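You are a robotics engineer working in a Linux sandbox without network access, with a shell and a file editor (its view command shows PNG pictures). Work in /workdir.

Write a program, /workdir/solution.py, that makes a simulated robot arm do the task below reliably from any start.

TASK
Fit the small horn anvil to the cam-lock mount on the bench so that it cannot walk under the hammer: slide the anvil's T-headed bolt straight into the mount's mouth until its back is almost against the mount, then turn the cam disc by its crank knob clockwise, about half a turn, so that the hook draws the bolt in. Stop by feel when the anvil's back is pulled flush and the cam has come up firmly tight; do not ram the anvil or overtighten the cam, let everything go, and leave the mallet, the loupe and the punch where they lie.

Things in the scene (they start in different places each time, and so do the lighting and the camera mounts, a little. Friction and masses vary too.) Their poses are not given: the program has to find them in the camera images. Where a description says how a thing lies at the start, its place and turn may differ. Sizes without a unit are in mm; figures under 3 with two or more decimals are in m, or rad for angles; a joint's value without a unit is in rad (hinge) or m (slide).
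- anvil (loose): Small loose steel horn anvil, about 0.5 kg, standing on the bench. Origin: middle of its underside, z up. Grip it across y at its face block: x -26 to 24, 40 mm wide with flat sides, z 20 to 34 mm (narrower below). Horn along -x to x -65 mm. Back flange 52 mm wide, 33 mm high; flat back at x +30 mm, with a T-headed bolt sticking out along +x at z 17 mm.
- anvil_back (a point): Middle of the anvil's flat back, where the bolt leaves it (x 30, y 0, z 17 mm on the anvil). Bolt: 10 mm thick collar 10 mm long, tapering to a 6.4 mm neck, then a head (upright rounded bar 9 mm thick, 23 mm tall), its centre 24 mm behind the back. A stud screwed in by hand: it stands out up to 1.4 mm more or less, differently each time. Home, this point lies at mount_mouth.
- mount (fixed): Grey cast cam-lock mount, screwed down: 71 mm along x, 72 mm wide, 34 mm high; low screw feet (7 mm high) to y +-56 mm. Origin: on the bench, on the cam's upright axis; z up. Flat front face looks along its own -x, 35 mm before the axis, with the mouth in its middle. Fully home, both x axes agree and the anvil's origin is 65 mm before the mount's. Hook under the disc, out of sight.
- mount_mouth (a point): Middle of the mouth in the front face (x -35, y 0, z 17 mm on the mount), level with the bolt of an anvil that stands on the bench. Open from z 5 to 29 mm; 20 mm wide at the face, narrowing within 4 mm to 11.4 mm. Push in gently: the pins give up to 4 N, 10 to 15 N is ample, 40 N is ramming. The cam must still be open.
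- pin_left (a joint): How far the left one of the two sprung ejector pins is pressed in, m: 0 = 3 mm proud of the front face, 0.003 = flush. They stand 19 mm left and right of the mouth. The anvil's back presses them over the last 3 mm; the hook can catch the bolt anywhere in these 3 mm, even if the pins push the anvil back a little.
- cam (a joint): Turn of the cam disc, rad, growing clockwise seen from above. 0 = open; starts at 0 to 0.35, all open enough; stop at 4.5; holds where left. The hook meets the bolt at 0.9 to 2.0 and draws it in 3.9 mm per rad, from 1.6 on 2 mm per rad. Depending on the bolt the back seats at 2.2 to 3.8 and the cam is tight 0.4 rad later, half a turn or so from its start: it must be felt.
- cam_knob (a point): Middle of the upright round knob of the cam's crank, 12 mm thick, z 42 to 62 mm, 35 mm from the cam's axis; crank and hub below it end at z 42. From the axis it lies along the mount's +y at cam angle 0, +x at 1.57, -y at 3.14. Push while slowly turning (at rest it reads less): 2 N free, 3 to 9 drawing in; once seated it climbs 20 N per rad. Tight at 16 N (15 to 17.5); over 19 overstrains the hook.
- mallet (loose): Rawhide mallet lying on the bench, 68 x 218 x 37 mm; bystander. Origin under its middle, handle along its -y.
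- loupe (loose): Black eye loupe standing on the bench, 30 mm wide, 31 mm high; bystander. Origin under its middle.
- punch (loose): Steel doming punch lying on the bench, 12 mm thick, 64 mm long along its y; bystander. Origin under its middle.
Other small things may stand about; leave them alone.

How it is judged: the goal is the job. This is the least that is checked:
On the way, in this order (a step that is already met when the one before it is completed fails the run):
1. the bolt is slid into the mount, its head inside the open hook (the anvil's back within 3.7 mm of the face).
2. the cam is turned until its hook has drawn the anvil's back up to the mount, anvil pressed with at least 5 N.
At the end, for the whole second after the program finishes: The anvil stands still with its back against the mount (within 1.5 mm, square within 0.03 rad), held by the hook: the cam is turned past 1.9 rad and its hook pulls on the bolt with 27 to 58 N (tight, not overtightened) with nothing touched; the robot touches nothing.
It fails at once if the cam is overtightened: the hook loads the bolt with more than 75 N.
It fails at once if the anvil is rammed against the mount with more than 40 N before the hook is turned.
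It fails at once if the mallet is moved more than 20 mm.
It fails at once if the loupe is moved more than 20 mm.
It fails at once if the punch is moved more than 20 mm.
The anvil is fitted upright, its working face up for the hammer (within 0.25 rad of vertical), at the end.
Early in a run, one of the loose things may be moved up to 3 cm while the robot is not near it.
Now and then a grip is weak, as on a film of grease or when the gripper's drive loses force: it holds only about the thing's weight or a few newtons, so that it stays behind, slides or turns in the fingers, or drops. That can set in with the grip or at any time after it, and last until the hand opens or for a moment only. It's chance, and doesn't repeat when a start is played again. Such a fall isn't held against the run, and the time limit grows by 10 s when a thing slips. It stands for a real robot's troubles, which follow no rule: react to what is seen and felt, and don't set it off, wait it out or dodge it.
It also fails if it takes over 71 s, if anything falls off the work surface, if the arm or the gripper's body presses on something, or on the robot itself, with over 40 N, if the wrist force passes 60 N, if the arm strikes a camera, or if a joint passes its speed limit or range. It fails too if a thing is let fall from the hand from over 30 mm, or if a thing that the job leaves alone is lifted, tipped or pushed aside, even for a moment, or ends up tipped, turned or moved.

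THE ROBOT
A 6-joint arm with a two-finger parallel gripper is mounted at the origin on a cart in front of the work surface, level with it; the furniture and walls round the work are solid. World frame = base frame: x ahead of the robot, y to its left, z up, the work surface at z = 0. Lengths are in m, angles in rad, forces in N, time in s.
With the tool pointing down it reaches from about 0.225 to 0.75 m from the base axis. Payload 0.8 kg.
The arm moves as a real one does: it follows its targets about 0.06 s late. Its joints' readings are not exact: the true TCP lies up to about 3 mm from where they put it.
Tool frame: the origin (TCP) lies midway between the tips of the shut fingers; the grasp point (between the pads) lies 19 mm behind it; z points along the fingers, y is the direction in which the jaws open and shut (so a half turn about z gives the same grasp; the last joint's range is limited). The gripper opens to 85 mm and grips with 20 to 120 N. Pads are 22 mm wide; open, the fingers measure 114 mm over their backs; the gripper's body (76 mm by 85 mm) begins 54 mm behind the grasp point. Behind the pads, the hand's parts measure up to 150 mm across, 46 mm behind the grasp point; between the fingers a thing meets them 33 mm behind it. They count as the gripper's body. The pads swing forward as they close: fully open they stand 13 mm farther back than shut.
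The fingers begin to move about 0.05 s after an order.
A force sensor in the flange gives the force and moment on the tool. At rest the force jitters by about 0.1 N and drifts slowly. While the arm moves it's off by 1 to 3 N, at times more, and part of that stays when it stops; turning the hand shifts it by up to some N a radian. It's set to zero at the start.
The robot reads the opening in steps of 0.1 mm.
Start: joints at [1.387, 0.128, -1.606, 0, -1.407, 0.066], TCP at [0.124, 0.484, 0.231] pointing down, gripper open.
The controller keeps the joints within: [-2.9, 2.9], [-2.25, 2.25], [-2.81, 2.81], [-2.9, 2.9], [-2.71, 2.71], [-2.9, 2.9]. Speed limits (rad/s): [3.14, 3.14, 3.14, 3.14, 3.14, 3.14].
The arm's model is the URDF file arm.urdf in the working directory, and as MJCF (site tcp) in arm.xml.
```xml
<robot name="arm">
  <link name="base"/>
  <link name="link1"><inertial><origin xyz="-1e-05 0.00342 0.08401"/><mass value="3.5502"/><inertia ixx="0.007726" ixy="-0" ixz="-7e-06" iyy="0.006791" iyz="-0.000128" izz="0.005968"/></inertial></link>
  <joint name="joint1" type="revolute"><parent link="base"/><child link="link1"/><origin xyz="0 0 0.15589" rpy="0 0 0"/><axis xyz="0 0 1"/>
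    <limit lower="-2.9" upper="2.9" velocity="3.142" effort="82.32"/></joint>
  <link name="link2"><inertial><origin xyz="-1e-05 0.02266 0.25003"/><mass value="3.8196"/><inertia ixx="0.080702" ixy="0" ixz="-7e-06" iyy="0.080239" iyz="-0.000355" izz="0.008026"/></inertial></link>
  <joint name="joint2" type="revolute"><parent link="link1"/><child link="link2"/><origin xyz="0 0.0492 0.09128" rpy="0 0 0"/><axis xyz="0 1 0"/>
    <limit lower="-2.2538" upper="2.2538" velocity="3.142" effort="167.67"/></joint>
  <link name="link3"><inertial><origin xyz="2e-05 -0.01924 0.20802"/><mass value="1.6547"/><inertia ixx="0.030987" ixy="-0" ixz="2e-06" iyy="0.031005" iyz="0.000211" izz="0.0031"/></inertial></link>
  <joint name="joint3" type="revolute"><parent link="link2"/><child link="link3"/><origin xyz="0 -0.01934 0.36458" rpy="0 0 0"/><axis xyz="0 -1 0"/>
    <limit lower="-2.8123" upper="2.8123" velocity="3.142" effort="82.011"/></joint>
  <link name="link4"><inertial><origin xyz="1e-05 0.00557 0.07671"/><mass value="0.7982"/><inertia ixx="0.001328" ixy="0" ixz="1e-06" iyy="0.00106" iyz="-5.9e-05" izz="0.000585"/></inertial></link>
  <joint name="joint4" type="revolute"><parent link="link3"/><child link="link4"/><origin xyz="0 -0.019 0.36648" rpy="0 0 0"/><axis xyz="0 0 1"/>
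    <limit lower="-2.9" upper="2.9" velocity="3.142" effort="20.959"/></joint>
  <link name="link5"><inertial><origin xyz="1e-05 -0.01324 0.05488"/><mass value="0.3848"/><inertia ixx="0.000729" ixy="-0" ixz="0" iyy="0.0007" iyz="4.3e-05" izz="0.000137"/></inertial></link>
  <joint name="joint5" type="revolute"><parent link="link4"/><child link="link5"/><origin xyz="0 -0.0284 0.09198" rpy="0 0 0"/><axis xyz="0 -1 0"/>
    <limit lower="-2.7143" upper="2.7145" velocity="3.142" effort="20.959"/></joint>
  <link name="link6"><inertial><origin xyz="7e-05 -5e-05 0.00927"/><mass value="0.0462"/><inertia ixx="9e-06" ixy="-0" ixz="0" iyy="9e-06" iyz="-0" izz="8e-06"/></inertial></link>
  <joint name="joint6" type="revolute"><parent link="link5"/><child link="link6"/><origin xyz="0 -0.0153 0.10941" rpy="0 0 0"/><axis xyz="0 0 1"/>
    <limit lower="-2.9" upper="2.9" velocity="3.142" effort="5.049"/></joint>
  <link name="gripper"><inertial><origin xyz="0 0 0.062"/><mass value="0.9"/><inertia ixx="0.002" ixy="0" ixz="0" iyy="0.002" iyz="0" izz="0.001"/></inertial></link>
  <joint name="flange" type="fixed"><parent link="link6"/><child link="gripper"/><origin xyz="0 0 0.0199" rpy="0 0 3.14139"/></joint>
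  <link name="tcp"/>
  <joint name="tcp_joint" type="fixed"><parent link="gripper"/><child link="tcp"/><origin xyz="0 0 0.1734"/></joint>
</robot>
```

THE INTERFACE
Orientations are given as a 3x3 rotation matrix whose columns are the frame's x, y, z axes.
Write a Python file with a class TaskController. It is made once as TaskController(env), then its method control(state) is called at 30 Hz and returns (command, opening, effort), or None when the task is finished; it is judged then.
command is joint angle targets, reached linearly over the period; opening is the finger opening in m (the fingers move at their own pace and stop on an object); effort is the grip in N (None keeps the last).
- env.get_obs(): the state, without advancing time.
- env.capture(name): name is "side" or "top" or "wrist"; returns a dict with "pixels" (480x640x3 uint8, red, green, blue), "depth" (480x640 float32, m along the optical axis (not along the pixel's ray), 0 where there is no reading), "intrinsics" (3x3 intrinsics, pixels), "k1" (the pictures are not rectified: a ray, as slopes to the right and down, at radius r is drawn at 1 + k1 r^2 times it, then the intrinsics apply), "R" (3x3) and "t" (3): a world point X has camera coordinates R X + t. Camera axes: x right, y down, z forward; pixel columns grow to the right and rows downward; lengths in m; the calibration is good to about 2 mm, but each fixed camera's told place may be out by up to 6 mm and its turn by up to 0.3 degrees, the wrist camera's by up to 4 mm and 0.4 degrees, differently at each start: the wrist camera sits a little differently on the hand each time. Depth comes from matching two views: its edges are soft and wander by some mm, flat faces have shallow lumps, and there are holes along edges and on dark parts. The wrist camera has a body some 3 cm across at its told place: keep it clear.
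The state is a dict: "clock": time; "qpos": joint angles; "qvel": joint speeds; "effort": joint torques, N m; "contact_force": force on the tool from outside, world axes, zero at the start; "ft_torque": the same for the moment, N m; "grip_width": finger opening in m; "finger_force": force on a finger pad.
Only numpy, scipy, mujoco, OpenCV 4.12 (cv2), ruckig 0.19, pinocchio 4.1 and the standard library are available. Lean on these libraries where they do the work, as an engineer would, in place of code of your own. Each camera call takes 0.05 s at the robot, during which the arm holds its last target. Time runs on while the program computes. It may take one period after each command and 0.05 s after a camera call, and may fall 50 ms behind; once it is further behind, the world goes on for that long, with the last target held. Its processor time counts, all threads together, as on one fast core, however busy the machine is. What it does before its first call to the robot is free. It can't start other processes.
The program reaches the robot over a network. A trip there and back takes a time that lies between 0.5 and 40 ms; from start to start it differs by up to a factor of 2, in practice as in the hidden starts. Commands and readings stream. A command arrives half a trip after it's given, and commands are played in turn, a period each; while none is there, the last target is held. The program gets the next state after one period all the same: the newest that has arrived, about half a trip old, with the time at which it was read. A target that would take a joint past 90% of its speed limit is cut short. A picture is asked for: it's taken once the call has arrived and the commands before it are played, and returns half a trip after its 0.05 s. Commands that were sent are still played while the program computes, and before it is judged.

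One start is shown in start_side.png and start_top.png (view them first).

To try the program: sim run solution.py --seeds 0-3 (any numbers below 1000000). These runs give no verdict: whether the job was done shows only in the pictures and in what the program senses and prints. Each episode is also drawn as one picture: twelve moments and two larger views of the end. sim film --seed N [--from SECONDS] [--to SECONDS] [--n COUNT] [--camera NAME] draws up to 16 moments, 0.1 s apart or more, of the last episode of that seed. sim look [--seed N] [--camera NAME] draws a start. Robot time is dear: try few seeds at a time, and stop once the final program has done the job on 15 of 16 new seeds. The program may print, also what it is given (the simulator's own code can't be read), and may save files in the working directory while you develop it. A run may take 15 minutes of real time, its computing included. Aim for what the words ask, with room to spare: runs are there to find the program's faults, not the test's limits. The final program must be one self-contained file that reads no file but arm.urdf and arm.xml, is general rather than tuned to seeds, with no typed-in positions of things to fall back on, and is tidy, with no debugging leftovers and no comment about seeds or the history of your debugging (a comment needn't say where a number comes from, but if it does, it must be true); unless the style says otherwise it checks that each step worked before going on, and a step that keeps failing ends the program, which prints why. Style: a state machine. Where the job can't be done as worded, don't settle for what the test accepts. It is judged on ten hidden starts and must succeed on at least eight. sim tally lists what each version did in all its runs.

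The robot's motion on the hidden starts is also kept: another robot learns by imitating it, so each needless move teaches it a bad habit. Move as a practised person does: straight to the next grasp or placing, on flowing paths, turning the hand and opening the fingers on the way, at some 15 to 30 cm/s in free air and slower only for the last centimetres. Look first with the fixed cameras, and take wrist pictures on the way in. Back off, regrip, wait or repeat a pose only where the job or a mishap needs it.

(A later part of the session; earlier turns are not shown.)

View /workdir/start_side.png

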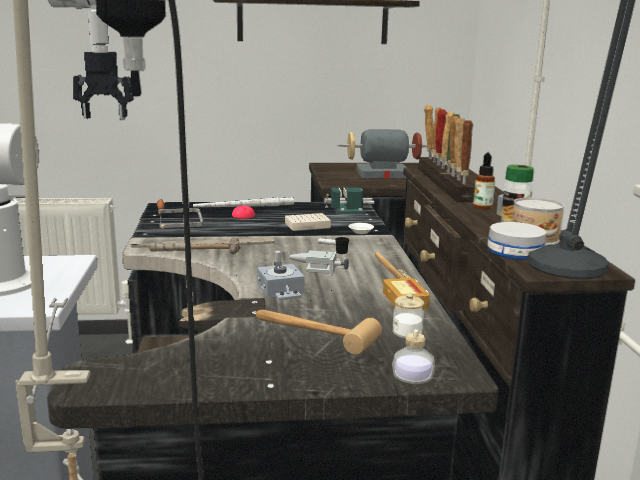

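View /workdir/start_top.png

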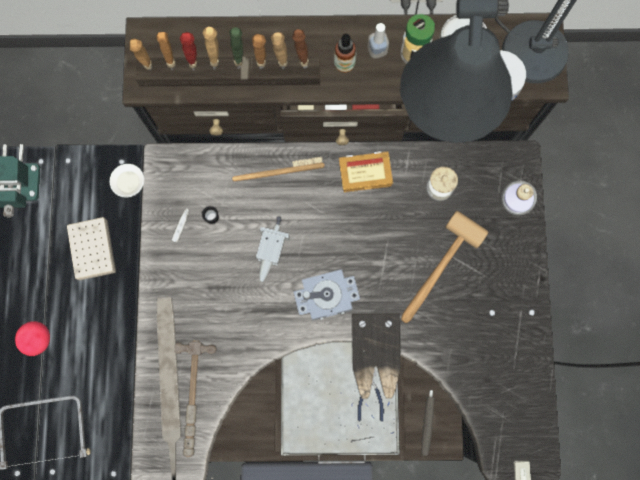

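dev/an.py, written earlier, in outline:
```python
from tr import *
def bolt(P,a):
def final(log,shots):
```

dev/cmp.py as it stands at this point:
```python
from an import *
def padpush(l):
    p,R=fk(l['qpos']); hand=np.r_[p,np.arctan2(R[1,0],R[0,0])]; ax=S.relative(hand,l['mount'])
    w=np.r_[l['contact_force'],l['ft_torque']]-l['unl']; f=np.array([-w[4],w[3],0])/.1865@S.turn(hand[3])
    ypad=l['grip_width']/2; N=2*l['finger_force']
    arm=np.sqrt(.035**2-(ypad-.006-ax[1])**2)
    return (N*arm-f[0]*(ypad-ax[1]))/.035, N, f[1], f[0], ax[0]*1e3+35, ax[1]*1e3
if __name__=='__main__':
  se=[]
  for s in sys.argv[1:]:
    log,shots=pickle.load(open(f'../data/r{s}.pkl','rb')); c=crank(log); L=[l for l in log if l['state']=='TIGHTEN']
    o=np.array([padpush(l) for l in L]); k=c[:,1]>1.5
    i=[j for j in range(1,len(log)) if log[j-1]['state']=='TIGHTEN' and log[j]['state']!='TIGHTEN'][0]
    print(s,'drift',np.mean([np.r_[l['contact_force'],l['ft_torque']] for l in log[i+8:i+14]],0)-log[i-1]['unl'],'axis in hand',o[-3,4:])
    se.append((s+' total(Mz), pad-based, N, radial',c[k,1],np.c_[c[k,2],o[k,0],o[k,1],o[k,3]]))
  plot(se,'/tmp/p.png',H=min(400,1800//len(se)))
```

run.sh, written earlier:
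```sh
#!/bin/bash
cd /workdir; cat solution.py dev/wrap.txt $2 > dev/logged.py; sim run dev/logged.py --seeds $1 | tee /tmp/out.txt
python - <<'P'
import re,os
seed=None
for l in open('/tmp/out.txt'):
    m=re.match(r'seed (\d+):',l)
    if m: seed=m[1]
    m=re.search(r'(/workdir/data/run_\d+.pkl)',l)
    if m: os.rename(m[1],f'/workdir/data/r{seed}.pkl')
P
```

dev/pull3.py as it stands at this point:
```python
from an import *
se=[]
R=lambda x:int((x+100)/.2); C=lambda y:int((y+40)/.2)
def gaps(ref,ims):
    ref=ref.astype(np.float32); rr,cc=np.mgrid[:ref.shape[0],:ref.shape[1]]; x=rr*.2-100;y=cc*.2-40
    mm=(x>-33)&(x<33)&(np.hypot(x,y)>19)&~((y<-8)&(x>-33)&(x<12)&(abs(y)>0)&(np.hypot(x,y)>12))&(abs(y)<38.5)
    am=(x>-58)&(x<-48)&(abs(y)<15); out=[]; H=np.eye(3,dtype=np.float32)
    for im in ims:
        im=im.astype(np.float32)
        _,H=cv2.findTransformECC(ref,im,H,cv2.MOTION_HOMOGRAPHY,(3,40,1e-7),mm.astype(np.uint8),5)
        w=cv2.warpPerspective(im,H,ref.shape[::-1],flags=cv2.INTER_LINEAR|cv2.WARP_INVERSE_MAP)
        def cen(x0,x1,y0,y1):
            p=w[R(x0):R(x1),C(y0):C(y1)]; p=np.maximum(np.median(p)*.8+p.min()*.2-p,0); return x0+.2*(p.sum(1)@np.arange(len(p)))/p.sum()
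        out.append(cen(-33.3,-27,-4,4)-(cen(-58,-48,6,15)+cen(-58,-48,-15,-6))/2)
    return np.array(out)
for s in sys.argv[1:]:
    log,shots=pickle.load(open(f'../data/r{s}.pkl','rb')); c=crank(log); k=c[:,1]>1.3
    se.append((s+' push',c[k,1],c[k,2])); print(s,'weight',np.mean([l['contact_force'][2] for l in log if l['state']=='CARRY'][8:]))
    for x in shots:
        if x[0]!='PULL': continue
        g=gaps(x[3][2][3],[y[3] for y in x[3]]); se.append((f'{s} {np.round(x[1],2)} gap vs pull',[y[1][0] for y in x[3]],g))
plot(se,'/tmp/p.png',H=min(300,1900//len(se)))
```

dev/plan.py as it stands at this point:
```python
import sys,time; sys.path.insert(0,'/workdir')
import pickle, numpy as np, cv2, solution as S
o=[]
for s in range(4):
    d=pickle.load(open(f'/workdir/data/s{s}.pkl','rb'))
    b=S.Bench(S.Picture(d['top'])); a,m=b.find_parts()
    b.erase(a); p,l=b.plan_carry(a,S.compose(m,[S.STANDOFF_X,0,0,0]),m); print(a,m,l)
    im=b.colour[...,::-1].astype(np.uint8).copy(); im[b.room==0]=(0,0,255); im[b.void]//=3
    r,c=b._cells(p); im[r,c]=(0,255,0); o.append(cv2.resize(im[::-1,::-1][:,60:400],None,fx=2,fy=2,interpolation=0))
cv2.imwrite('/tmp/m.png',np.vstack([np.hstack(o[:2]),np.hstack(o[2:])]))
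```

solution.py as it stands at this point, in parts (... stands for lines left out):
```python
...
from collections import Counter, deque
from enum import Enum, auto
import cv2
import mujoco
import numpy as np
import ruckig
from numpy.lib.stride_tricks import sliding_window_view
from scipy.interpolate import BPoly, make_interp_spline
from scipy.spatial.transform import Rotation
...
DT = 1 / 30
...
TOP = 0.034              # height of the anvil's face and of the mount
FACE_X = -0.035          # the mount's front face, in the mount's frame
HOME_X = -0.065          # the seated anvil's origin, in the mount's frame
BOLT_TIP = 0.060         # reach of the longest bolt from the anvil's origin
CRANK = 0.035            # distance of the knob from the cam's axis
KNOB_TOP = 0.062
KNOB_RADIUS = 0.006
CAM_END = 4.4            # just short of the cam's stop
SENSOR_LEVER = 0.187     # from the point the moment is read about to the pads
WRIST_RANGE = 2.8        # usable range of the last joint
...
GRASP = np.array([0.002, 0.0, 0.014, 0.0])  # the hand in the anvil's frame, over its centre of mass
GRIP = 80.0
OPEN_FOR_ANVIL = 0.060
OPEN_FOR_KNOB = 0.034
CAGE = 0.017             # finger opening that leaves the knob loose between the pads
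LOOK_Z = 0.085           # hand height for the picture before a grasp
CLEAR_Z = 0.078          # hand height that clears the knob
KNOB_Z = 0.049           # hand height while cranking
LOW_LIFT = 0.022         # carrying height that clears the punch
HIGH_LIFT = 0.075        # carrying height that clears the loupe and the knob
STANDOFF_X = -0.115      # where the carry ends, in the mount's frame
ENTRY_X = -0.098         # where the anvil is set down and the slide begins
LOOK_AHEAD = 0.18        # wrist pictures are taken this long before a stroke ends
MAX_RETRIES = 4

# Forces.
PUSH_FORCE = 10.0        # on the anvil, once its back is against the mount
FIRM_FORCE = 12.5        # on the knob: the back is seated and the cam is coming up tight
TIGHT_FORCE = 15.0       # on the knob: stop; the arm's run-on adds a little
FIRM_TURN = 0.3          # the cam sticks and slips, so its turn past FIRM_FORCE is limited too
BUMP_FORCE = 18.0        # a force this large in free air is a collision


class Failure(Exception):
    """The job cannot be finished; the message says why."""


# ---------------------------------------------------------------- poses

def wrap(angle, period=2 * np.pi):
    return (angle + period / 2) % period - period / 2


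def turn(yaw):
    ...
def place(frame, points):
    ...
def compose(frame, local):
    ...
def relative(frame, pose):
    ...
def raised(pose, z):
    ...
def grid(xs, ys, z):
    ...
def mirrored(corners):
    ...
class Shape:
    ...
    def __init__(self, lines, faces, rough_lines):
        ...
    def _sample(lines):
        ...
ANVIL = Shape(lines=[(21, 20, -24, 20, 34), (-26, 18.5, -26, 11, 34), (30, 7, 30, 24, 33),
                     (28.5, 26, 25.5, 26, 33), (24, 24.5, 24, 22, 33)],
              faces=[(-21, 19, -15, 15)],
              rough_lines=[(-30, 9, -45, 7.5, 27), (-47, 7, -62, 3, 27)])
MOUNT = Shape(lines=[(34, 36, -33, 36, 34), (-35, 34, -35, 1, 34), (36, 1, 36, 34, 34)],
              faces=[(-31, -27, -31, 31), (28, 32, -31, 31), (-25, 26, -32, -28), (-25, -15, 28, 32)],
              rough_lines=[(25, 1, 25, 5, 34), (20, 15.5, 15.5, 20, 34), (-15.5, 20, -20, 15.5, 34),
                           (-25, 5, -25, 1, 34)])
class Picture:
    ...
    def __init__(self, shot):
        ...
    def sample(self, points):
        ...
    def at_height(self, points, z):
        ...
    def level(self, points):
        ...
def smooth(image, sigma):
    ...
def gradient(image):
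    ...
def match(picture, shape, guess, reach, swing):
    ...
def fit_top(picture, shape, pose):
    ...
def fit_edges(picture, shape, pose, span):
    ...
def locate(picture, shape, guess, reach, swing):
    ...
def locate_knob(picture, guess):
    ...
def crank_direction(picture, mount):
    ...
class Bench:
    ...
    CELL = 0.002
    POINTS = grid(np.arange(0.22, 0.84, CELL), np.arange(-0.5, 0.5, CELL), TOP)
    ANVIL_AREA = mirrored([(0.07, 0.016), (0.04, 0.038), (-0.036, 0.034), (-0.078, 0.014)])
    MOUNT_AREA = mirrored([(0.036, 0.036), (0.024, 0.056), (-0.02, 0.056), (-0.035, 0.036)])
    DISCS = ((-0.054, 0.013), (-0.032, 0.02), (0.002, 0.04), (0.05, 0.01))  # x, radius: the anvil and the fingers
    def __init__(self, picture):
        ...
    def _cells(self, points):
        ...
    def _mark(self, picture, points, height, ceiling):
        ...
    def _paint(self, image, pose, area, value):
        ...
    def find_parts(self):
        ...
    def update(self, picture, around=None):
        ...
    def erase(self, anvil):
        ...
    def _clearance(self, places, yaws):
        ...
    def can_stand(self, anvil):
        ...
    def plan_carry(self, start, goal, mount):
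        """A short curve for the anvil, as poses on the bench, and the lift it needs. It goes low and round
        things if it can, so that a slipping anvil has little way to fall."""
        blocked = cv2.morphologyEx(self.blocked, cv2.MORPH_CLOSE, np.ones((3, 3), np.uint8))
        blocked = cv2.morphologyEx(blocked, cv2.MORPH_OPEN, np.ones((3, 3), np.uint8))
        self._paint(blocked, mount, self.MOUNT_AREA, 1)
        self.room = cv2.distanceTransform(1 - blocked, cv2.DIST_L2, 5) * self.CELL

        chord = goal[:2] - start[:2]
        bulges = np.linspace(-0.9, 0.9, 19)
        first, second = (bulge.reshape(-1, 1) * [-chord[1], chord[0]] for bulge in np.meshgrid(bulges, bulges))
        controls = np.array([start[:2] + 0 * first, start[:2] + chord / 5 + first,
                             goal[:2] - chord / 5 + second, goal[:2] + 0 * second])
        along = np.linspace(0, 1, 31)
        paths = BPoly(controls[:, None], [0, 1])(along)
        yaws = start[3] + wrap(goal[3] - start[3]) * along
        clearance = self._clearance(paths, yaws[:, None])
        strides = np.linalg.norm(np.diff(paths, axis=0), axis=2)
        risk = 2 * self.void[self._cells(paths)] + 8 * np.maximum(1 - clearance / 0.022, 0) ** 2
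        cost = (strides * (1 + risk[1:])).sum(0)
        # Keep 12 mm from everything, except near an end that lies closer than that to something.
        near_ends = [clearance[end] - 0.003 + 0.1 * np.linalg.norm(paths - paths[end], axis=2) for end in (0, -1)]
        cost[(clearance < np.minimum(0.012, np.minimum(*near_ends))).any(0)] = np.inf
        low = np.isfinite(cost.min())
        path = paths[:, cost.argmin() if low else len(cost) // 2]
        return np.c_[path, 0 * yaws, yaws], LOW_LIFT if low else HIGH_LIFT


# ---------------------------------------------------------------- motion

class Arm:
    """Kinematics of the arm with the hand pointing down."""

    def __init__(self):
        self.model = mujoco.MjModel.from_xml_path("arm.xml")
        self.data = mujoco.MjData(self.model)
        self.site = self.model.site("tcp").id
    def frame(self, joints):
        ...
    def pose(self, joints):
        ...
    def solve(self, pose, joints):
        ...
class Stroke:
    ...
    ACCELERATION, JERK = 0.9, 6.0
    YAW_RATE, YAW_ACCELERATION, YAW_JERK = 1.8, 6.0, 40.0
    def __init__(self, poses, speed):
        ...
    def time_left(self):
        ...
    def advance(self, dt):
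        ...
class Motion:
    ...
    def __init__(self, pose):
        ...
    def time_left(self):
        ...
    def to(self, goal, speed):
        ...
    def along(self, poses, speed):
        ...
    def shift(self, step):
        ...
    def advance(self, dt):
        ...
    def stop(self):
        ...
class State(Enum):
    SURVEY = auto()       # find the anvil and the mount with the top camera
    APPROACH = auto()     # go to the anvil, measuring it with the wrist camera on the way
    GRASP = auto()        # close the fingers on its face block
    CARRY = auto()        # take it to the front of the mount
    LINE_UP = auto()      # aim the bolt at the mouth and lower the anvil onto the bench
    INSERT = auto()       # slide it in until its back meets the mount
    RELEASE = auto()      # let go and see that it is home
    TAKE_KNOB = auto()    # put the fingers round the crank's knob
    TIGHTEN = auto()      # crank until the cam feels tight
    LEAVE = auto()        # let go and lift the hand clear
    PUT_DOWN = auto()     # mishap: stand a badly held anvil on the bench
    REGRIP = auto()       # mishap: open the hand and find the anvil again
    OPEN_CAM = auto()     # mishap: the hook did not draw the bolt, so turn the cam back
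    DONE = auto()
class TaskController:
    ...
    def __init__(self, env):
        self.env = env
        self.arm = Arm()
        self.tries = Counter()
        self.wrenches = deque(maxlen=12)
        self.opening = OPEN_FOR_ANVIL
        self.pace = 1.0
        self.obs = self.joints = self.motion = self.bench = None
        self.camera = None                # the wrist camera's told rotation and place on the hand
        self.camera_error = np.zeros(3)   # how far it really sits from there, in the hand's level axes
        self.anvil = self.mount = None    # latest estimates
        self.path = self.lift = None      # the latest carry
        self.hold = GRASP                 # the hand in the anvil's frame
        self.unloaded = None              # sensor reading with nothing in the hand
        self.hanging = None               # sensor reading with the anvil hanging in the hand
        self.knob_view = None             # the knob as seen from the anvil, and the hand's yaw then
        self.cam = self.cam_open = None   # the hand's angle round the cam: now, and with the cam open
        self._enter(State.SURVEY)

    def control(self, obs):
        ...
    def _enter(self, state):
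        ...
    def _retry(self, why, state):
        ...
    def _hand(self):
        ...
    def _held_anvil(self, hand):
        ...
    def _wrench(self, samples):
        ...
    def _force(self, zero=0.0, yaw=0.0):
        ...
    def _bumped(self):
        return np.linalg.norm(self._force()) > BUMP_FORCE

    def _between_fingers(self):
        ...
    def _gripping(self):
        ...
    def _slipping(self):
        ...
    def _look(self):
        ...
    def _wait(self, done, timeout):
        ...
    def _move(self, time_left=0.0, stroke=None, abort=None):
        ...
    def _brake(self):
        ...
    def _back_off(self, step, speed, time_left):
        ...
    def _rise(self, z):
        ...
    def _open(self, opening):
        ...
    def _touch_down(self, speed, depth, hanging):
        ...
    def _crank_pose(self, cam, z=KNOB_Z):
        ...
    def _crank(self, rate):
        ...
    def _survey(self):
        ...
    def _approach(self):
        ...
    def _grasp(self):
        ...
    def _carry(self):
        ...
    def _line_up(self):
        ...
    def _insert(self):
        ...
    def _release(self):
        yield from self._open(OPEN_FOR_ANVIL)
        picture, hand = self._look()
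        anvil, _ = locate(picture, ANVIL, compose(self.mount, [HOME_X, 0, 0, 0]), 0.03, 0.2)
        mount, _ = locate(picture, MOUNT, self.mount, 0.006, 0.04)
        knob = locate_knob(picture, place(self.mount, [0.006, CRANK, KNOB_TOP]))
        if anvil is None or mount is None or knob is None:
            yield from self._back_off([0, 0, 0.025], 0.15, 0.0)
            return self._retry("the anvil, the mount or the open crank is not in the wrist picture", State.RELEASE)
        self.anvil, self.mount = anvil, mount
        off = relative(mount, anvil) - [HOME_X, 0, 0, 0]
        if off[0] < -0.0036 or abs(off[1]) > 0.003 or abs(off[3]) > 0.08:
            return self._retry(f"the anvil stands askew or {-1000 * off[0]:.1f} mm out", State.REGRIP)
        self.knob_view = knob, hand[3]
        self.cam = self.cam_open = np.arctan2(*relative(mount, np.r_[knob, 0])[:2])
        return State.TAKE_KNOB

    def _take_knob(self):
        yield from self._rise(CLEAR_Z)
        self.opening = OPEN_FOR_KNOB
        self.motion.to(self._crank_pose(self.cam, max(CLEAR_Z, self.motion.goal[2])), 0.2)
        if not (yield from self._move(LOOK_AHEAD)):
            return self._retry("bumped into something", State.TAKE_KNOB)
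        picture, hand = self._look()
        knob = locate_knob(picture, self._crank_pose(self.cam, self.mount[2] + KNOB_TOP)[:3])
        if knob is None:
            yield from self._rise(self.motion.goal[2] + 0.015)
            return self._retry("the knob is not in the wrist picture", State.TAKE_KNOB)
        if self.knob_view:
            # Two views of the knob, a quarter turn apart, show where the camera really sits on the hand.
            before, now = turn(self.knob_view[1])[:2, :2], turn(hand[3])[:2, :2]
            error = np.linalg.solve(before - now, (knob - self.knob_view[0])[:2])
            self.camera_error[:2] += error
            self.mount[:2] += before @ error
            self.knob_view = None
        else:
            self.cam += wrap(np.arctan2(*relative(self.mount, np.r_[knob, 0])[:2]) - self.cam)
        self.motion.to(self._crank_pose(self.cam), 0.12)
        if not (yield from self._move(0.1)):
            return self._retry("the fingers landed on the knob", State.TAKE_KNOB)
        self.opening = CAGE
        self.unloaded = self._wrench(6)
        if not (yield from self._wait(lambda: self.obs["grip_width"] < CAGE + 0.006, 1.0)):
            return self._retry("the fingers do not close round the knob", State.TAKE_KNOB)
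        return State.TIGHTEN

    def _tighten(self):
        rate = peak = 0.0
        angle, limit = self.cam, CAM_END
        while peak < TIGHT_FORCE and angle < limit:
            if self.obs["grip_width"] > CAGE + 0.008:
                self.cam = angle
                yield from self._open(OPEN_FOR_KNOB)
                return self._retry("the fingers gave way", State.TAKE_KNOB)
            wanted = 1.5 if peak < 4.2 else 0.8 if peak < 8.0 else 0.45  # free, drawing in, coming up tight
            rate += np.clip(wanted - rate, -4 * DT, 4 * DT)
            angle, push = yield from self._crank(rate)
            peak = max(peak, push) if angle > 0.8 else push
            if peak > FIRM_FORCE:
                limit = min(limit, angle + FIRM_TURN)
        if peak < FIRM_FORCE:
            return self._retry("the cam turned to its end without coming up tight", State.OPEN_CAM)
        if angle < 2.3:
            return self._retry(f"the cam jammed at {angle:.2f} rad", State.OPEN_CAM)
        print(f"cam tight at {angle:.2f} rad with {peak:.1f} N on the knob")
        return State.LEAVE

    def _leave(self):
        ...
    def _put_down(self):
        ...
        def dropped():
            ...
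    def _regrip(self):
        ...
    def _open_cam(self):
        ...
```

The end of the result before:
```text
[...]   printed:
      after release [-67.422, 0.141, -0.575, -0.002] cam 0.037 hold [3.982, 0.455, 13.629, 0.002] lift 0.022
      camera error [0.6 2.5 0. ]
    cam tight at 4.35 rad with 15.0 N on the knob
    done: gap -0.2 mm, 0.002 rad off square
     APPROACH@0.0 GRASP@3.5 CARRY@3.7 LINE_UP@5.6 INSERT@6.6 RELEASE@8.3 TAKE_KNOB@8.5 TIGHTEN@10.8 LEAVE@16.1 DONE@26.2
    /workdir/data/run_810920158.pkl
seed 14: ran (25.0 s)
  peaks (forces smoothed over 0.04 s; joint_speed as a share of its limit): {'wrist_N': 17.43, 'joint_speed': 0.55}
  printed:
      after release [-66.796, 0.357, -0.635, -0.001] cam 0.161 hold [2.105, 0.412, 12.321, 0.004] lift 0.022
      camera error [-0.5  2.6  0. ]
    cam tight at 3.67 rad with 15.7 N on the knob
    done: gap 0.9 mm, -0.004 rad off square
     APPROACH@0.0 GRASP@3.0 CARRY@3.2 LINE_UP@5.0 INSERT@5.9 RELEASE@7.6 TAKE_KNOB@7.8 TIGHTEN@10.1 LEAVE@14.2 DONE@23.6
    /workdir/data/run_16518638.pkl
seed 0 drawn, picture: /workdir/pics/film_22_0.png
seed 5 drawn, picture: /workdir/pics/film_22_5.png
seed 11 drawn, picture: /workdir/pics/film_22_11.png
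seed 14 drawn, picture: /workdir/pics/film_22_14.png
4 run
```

```bash
cd /workdir/dev; sed -i "s/se.append((s+' push',c\[k,1\],c\[k,2\]))/o=np.array([padpush(l) for l in log if l['state']=='TIGHTEN']); se.append((s+' push',c[k,1],np.c_[c[k,2],o[k,0],o[k,3]]))/; s/^from an import \*/from cmp import */" pull3.py; python pull3.py 0 5 11 14
```

View /tmp/p.png

```text
0 weight -6.045196264662133
5 weight -5.509475411935232
11 weight -4.921286262888067
14 weight -6.105053250160713
```

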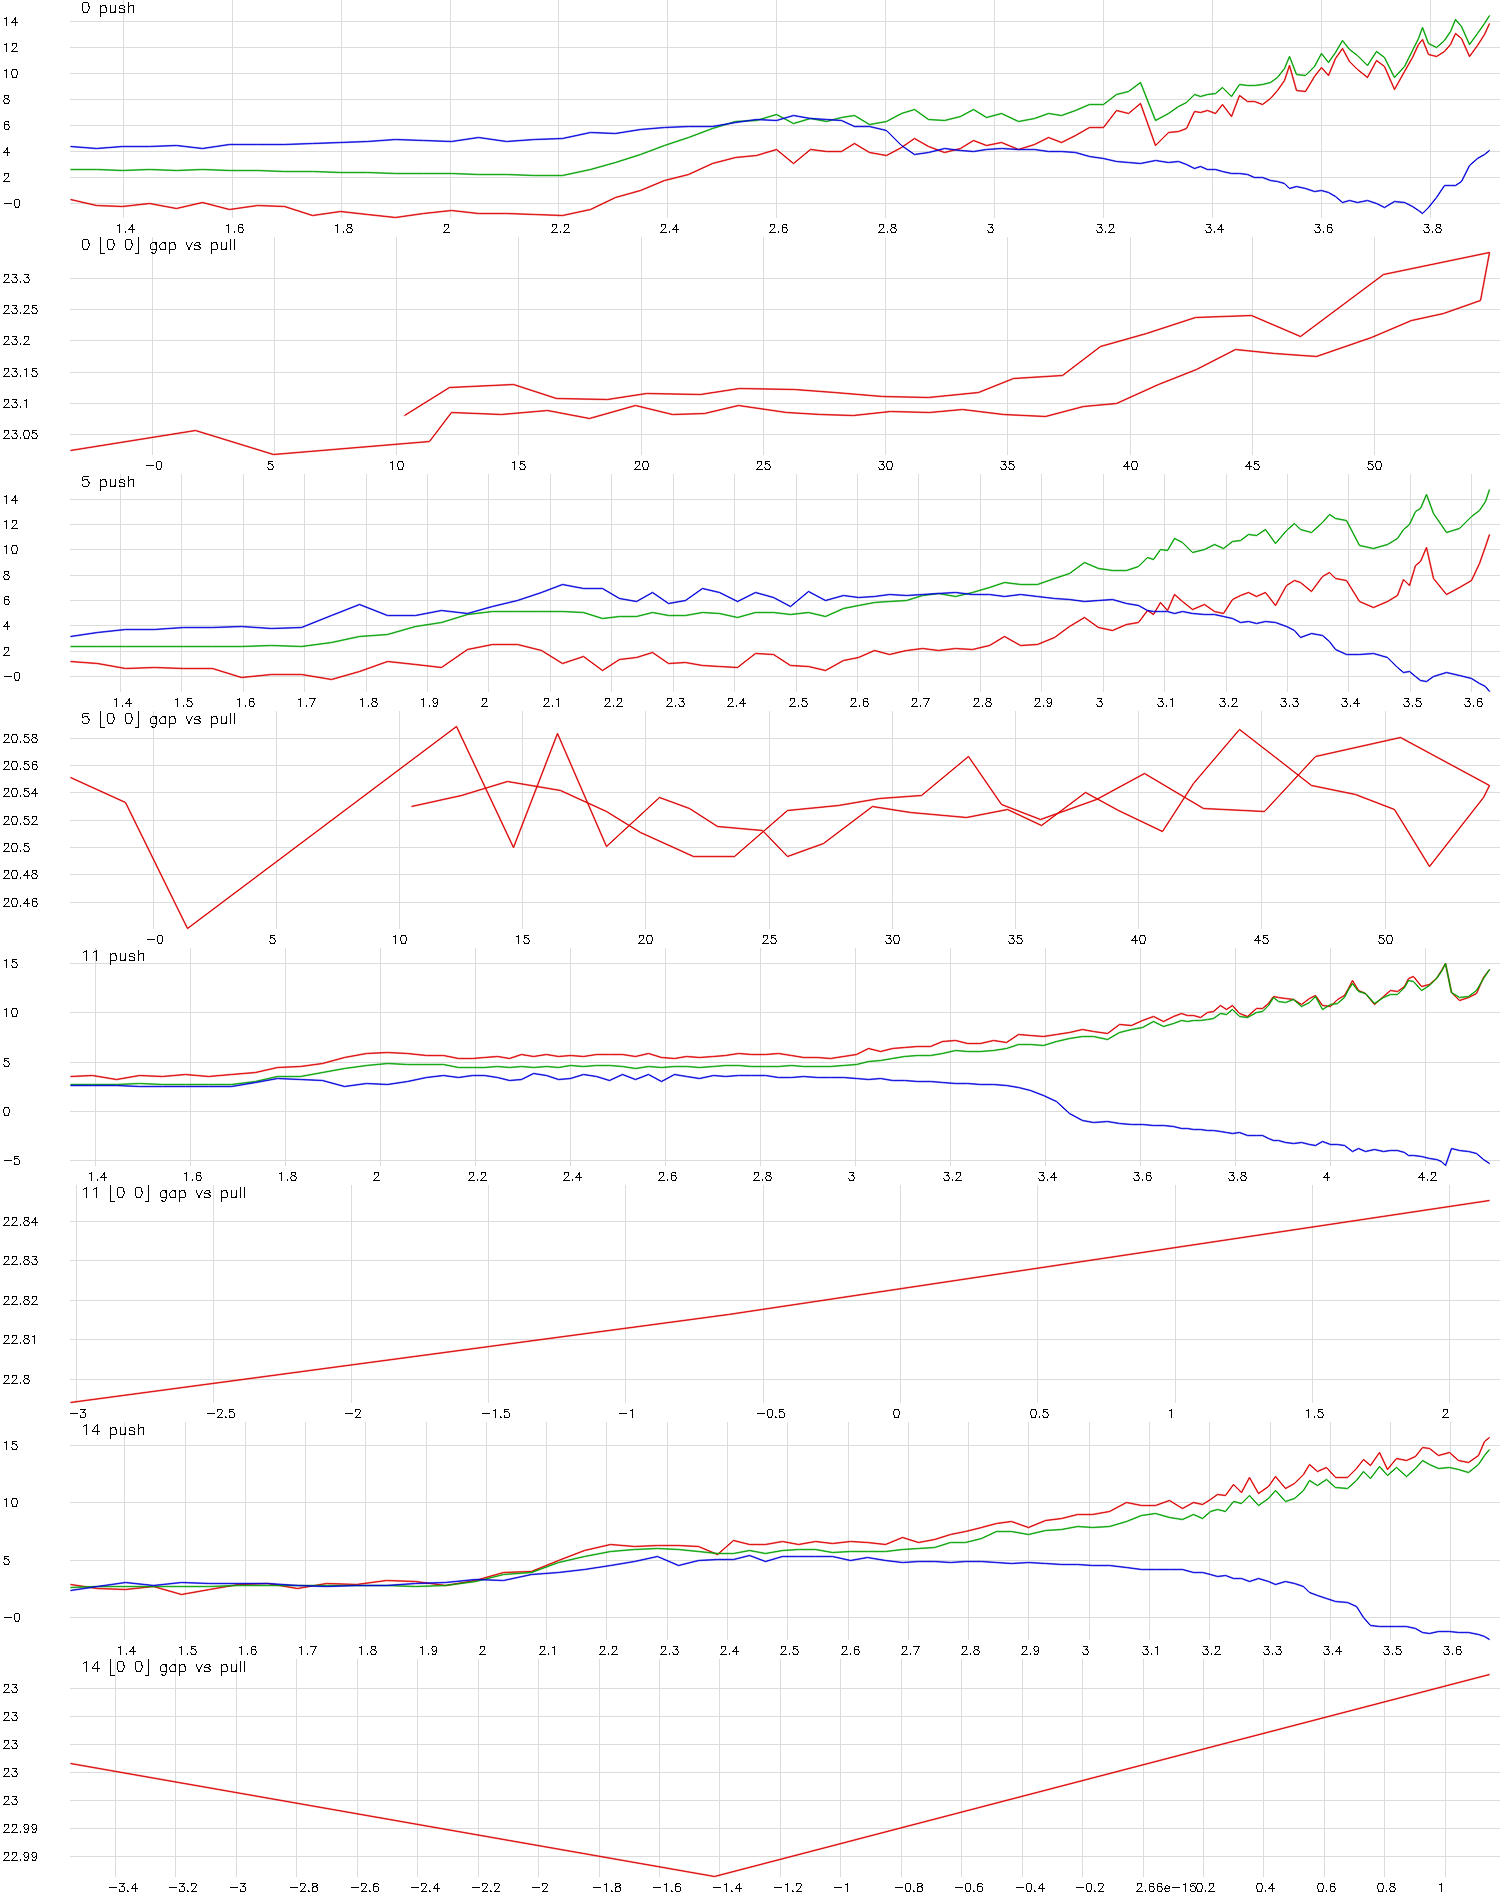

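```bash
cd /workdir/dev; cat > cal.py <<'E'
from an import *
o=[]
for s in sys.argv[1:]:
    log,shots=pickle.load(open(f'../data/r{s}.pkl','rb')); r={}
    M=[l for l in log if l['state']=='INSERT'][-1]['mount']
    for st in ('LINE_UP','RELEASE','TAKE_KNOB','LEAVE'):
        x=[x for x in shots if x[0]==st and x[1]=='wrist'][-1]; P=S.Picture(x[3]); m,_=S.locate(P,S.MOUNT,M,.012,.04)
        r[st]=(m,np.arctan2(-P.R[0,0],P.R[0,1])+np.pi)
    f=lambda a,b: None if r[b][0] is None else np.linalg.solve((S.turn(r[a][1])-S.turn(r[b][1]))[:2,:2],(r[b][0]-r[a][0])[:2])*1e3
    print(s,'lineup-release',(r['LINE_UP'][0]-r['RELEASE'][0])*[1e3,1e3,1e3,1],'c by knob view',f('RELEASE','TAKE_KNOB'),'c by last view',f('RELEASE','LEAVE'))
    b=S.Bench(S.Picture(shots[1][3])); a,m=b.find_parts(); b.erase(a); print('   top error',S.relative(M,m)*[1e3,1e3,1e3,1])
    P=S.Picture(shots[2][3]); a,_=S.locate(P,S.ANVIL,a,.048,.7); b.update(P,a); b.update(S.Picture(shots[3][3])); b.erase(a)
    p,l=b.plan_carry(S.raised(a,0),S.compose(m,[S.STANDOFF_X,0,0,0]),m)
    im=b.colour[...,::-1].astype(np.uint8).copy(); im[b.room==0,2]=255; im[b.room==0,:2]//=2; im[b.void]//=3
    rr,c=b._cells(p); im[rr,c]=(0,255,0) if l<.03 else (255,0,0); o.append(cv2.resize(im[::-1,::-1][:260,60:360],None,fx=2,fy=2,interpolation=0))
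while len(o)%2: o.append(o[0]*0)
n=2 if len(o)<=6 else 4
while len(o)%n: o.append(o[0]*0)
cv2.imwrite('/tmp/m.png',np.vstack([np.hstack(o[i:i+n]) for i in range(0,len(o),n)]))
E
python cal.py 0 5 11 14; python - <<'E'
s=open('pull3.py').read()
s=s.replace("    ref=ref.astype(np.float32); rr","    p=cv2.GaussianBlur(ref,(0,0),3)[R(-62):R(-44),C(-17):C(-3)]; i,j=np.unravel_index(p.argmin(),p.shape); sh=np.float32([[1,0,-(C(-17)+j-C(-9.5))],[0,1,-(R(-62)+i-R(-53))]]); W=lambda a:cv2.warpAffine(a,sh,a.shape[::-1],borderMode=1); ref=W(ref); ims=[W(a) for a in ims]\n    ref=ref.astype(np.float32); rr")
open('pull3.py','w').write(s)
E
python pull3.py 5
```

View /tmp/m.png

View /tmp/p.png

```text
0 lineup-release [ 0.1691  0.6878 -0.0252  0.0009] c by knob view [1.3311 0.9736] c by last view [1.8157 0.5287]
   top error [ 3.2052  1.1731 -2.0714 -0.0278]
5 lineup-release [ 0.0111 -0.0571  0.005   0.001 ] c by knob view [-3.6373  0.8673] c by last view [-3.4826  0.5048]
   top error [-6.2589  2.0565  0.4242 -0.0284]
11 lineup-release [-0.056  -0.2305  0.1915  0.0007] c by knob view [2.5794 1.7985] c by last view [2.2806 0.8336]
   top error [-8.6732  3.3558 -0.6524 -0.0087]
14 lineup-release [-0.0151  0.2235  0.0265  0.0001] c by knob view [0.9777 0.8219] c by last view [1.2738 0.2085]
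   top error [-0.5028  8.7424 -2.0782 -0.0056]
5 weight -5.509475411935232
```

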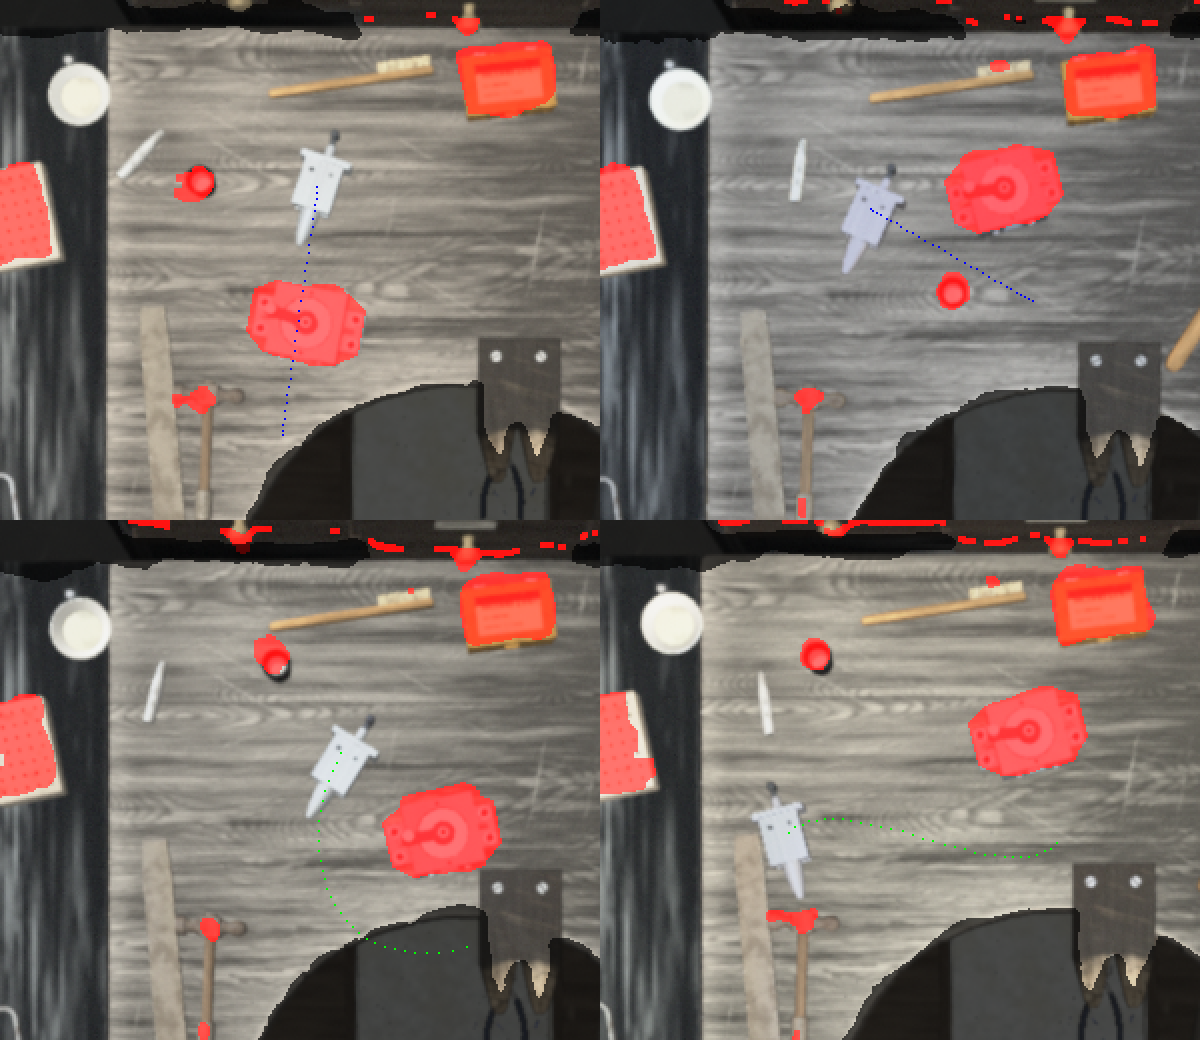

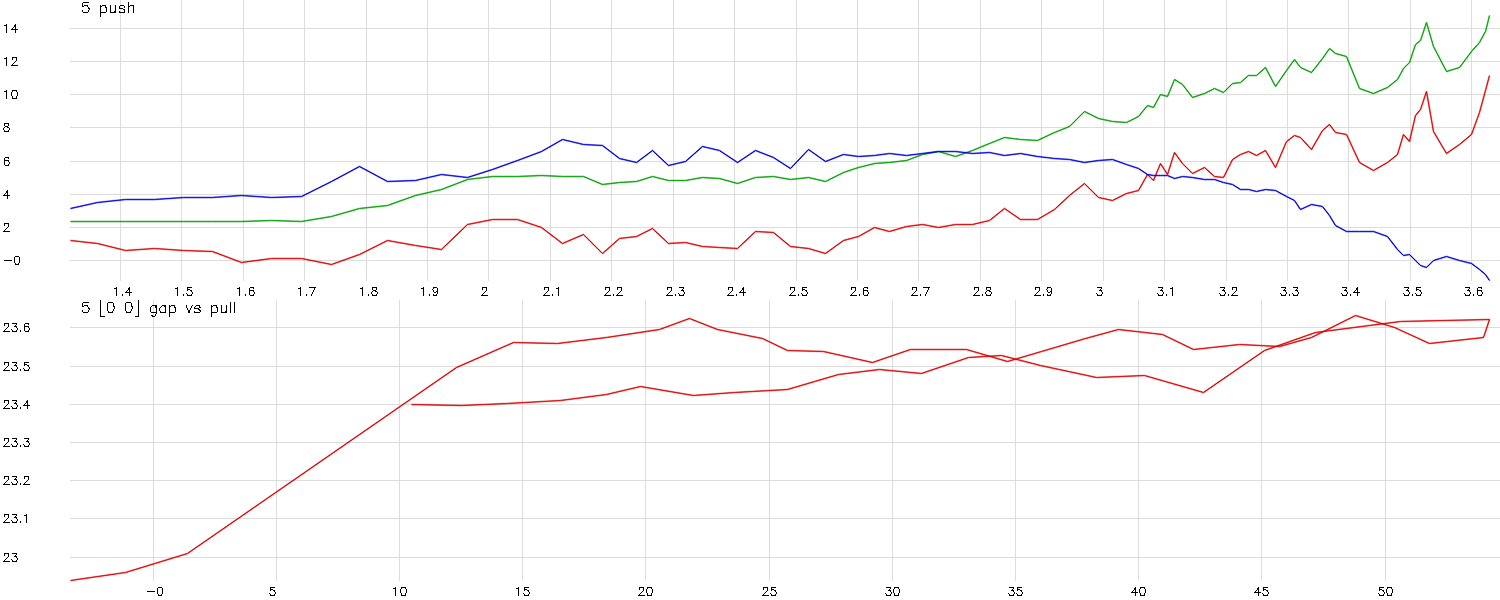

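```bash
cd /workdir; python - <<'E'
s=open('solution.py').read()
def rep(a,b):
    global s
    assert s.count(a)==1,(s.count(a),a); s=s.replace(a,b)
def between(a,b,new):
    global s
    i=s.index(a); j=s.index(b,i); s=s[:i]+new+s[j:]
between('FIRM_FORCE = 12.5','BUMP_FORCE','''BUMP_FORCE = 18.0        # a force this large in free air is a collision
# The loaded cam sticks and slips, so the push on its knob counts by its peaks. As a peak may come late,
# the cam is also tight once it is firm and has turned TIGHT_TURN past the push that shows the back is seated.
SEATED_FORCE = 11.0
FIRM_FORCE = 12.5
TIGHT_FORCE = 15.0
TIGHT_TURN = 0.3
@@''')
between('@@','\n\nclass Failure','')
rep('''HIGH_LIFT = 0.075        # carrying height that clears the loupe and the knob
''','''MID_LIFT = 0.048         # ... the loupe
HIGH_LIFT = 0.075        # ... the knob
''')
between('        low = np.isfinite(cost.min())','\n\n# ---------------------------------------------------------------- motion','''        if np.isfinite(cost.min()):
            return np.c_[paths[:, cost.argmin()], 0 * yaws, yaws], LOW_LIFT
        straight = np.c_[paths[:, len(cost) // 2], 0 * yaws, yaws]
        over_crank = any(np.linalg.norm(place(pose, [x, 0, 0]) - mount[:3]) < CRANK + 0.015 + radius
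                         for pose in straight for x, radius in self.DISCS)
        return straight, HIGH_LIFT if over_crank else MID_LIFT
''')
rep("self.knob_view = None             # the knob as seen from the anvil, and the hand's yaw then","self.view_yaw = None              # the hand's yaw when it saw the mount, until a second view is used")
rep("self.knob_view = knob, hand[3]","self.view_yaw = hand[3]")
between("        if self.knob_view:","        self.motion.to(self._crank_pose(self.cam), 0.12)",'''        mount, _ = locate(picture, MOUNT, self.mount, 0.012, 0.04)
        if mount is not None and self.view_yaw is not None:
            # Two views of the mount, a quarter turn apart, show where the camera really sits on the hand.
            before, now = turn(self.view_yaw)[:2, :2], turn(hand[3])[:2, :2]
            error = np.linalg.solve(before - now, (mount - self.mount)[:2])
            self.camera_error[:2] += error
            self.mount[:2] += before @ error
            knob[:2] += now @ error
        self.view_yaw = None
        self.cam += wrap(np.arctan2(*relative(self.mount, np.r_[knob, 0])[:2]) - self.cam)
''')
rep('''        angle, limit = self.cam, CAM_END
        while peak < TIGHT_FORCE and angle < limit:
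''','''        angle, seated = self.cam, np.inf
        while peak < (FIRM_FORCE if angle > seated + TIGHT_TURN else TIGHT_FORCE) and angle < CAM_END:
''')
rep('''            if peak > FIRM_FORCE:
                limit = min(limit, angle + FIRM_TURN)
        if peak < FIRM_FORCE:''','''            if peak > SEATED_FORCE:
                seated = min(seated, angle)
        if peak < SEATED_FORCE:''')
open('solution.py','w').write(s)
E
cat > dev/f1.txt <<'E'
# faults: drop in mid carry, a tilt report at line-up, a bolt aimed wide, a false jam
_B2=TaskController; _loc=locate; F=Counter()
def locate(p,shape,g,reach,swing):
    a,sl=_loc(p,shape,g,reach,swing)
    if shape is ANVIL and reach==0.02:
        F['lu']+=1
        if F['lu']==1: sl=sl+.1
        if F['lu']==2: a=compose(a,[0,.012,0,0])
    return a,sl
class TaskController(_B2):
    def control(s,o):
        r=super().control(o)
        if s.state is State.CARRY and not F['drop'] and len(s.motion.strokes)==1 and s.motion.strokes[0].time>.5: F['drop']=1; F['n']=3
        if F['n']>0 and r: F['n']-=1; return r[0],.055,r[2]
        return r
    def _crank(s,rate):
        a,p=yield from super()._crank(rate)
        if rate>0 and a>1.5 and not F['jam']: F['jam']=1; p=16
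        if rate>0 and a>2.0 and F['jam'] and not F['gave']: F['gave']=1; s.opening=.03
        return a,p
E
dev/run.sh 7,11 dev/f1.txt
```

```text
seed 7: ran (35.83 s)
  peaks (forces smoothed over 0.04 s; joint_speed as a share of its limit): {'wrist_N': 19.03, 'joint_speed': 0.53}
  printed:
    4.5 s, CARRY: the grip gave way, or the anvil bumped; going to PUT_DOWN
    8.2 s, LINE_UP: the anvil has slipped in the fingers; going to PUT_DOWN
    13.6 s, INSERT: the bolt stuck 27 mm short; going to LINE_UP
      after release [-67.327, 0.485, -0.193, -0.002] cam 0.008 hold [2.016, -1.527, 12.738, 0.0] lift 0.022
      camera error [-0.2 -1.3  0. ]
    20.1 s, TIGHTEN: the cam jammed at 1.52 rad; going to OPEN_CAM
      after release [-67.208, 0.491, -0.243, 0.004] cam 0.089 hold [2.0, 0.0, 14.0, 0.0] lift 0.022
      camera error [-0.2 -1.3  0. ]
    30.0 s, TIGHTEN: the fingers gave way; going to TAKE_KNOB
      after release [-67.178, 0.492, -0.243, 0.004] cam 2.03 hold [2.0, 0.0, 14.0, 0.0] lift 0.022
      camera error [-0.2 -1.3  0. ]
    cam tight at 3.07 rad with 13.9 N on the knob
    done: gap -0.3 mm, 0.001 rad off square
     APPROACH@0.0 GRASP@3.2 CARRY@3.5 PUT_DOWN@4.5 REGRIP@4.6 APPROACH@5.3 GRASP@6.6 CARRY@6.8 LINE_UP@8.2 PUT_DOWN@8.2 REGRIP@9.9 APPROACH@10.3 GRASP@10.6 CARRY@10.9 LINE_UP@11.4 INSERT@12.3 LINE_UP@13.6 INSERT@14.5 RELEASE@16.2 TAKE_KNOB@16.4 TIGHTEN@18.7 OPEN_CAM@20.1 REGRIP@22.1 APPROACH@22.4 GRASP@24.4 INSERT@24.7 RELEASE@25.4 TAKE_KNOB@25.6 TIGHTEN@27.9 TAKE_KNOB@30.0 TIGHTEN@31.4 LEAVE@33.5 DONE@34.4
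    /workdir/data/run_962723029.pkl
seed 11: ran (39.78 s)
  peaks (forces smoothed over 0.04 s; joint_speed as a share of its limit): {'wrist_N': 19.23, 'joint_speed': 0.52}
  printed:
    4.7 s, CARRY: the grip gave way, or the anvil bumped; going to PUT_DOWN
    8.6 s, LINE_UP: the anvil has slipped in the fingers; going to PUT_DOWN
    15.9 s, INSERT: the bolt stuck 29 mm short; going to LINE_UP
      after release [-67.182, 0.085, -0.551, -0.003] cam 0.035 hold [2.016, 0.382, 14.608, -0.0] lift 0.022
      camera error [2.6 1.8 0. ]
    22.4 s, TIGHTEN: the cam jammed at 1.51 rad; going to OPEN_CAM
      after release [-65.764, 0.828, -0.508, -0.013] cam 0.119 hold [2.0, 0.0, 14.0, 0.0] lift 0.022
      camera error [2.5 1.7 0. ]
    32.8 s, TIGHTEN: the fingers gave way; going to TAKE_KNOB
      after release [-65.666, 0.9, -0.508, -0.013] cam 2.087 hold [2.0, 0.0, 14.0, 0.0] lift 0.022
      camera error [2.5 1.7 0. ]
    cam tight at 4.26 rad with 13.4 N on the knob
    done: gap 0.1 mm, -0.008 rad off square
     APPROACH@0.0 GRASP@3.5 CARRY@3.7 PUT_DOWN@4.7 REGRIP@4.8 APPROACH@5.5 GRASP@6.9 CARRY@7.1 LINE_UP@8.6 PUT_DOWN@8.6 REGRIP@11.6 APPROACH@11.9 GRASP@12.3 CARRY@12.5 LINE_UP@13.7 INSERT@14.7 LINE_UP@15.9 INSERT@16.9 RELEASE@18.7 TAKE_KNOB@18.8 TIGHTEN@21.1 OPEN_CAM@22.4 REGRIP@24.4 APPROACH@24.8 GRASP@26.8 INSERT@27.0 RELEASE@28.7 TAKE_KNOB@28.8 TIGHTEN@31.1 TAKE_KNOB@32.8 TIGHTEN@34.3 LEAVE@37.5 DONE@38.3
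    /workdir/data/run_515233367.pkl
seed 7 drawn, picture: /workdir/pics/film_24_7.png
seed 11 drawn, picture: /workdir/pics/film_24_11.png
2 run
```

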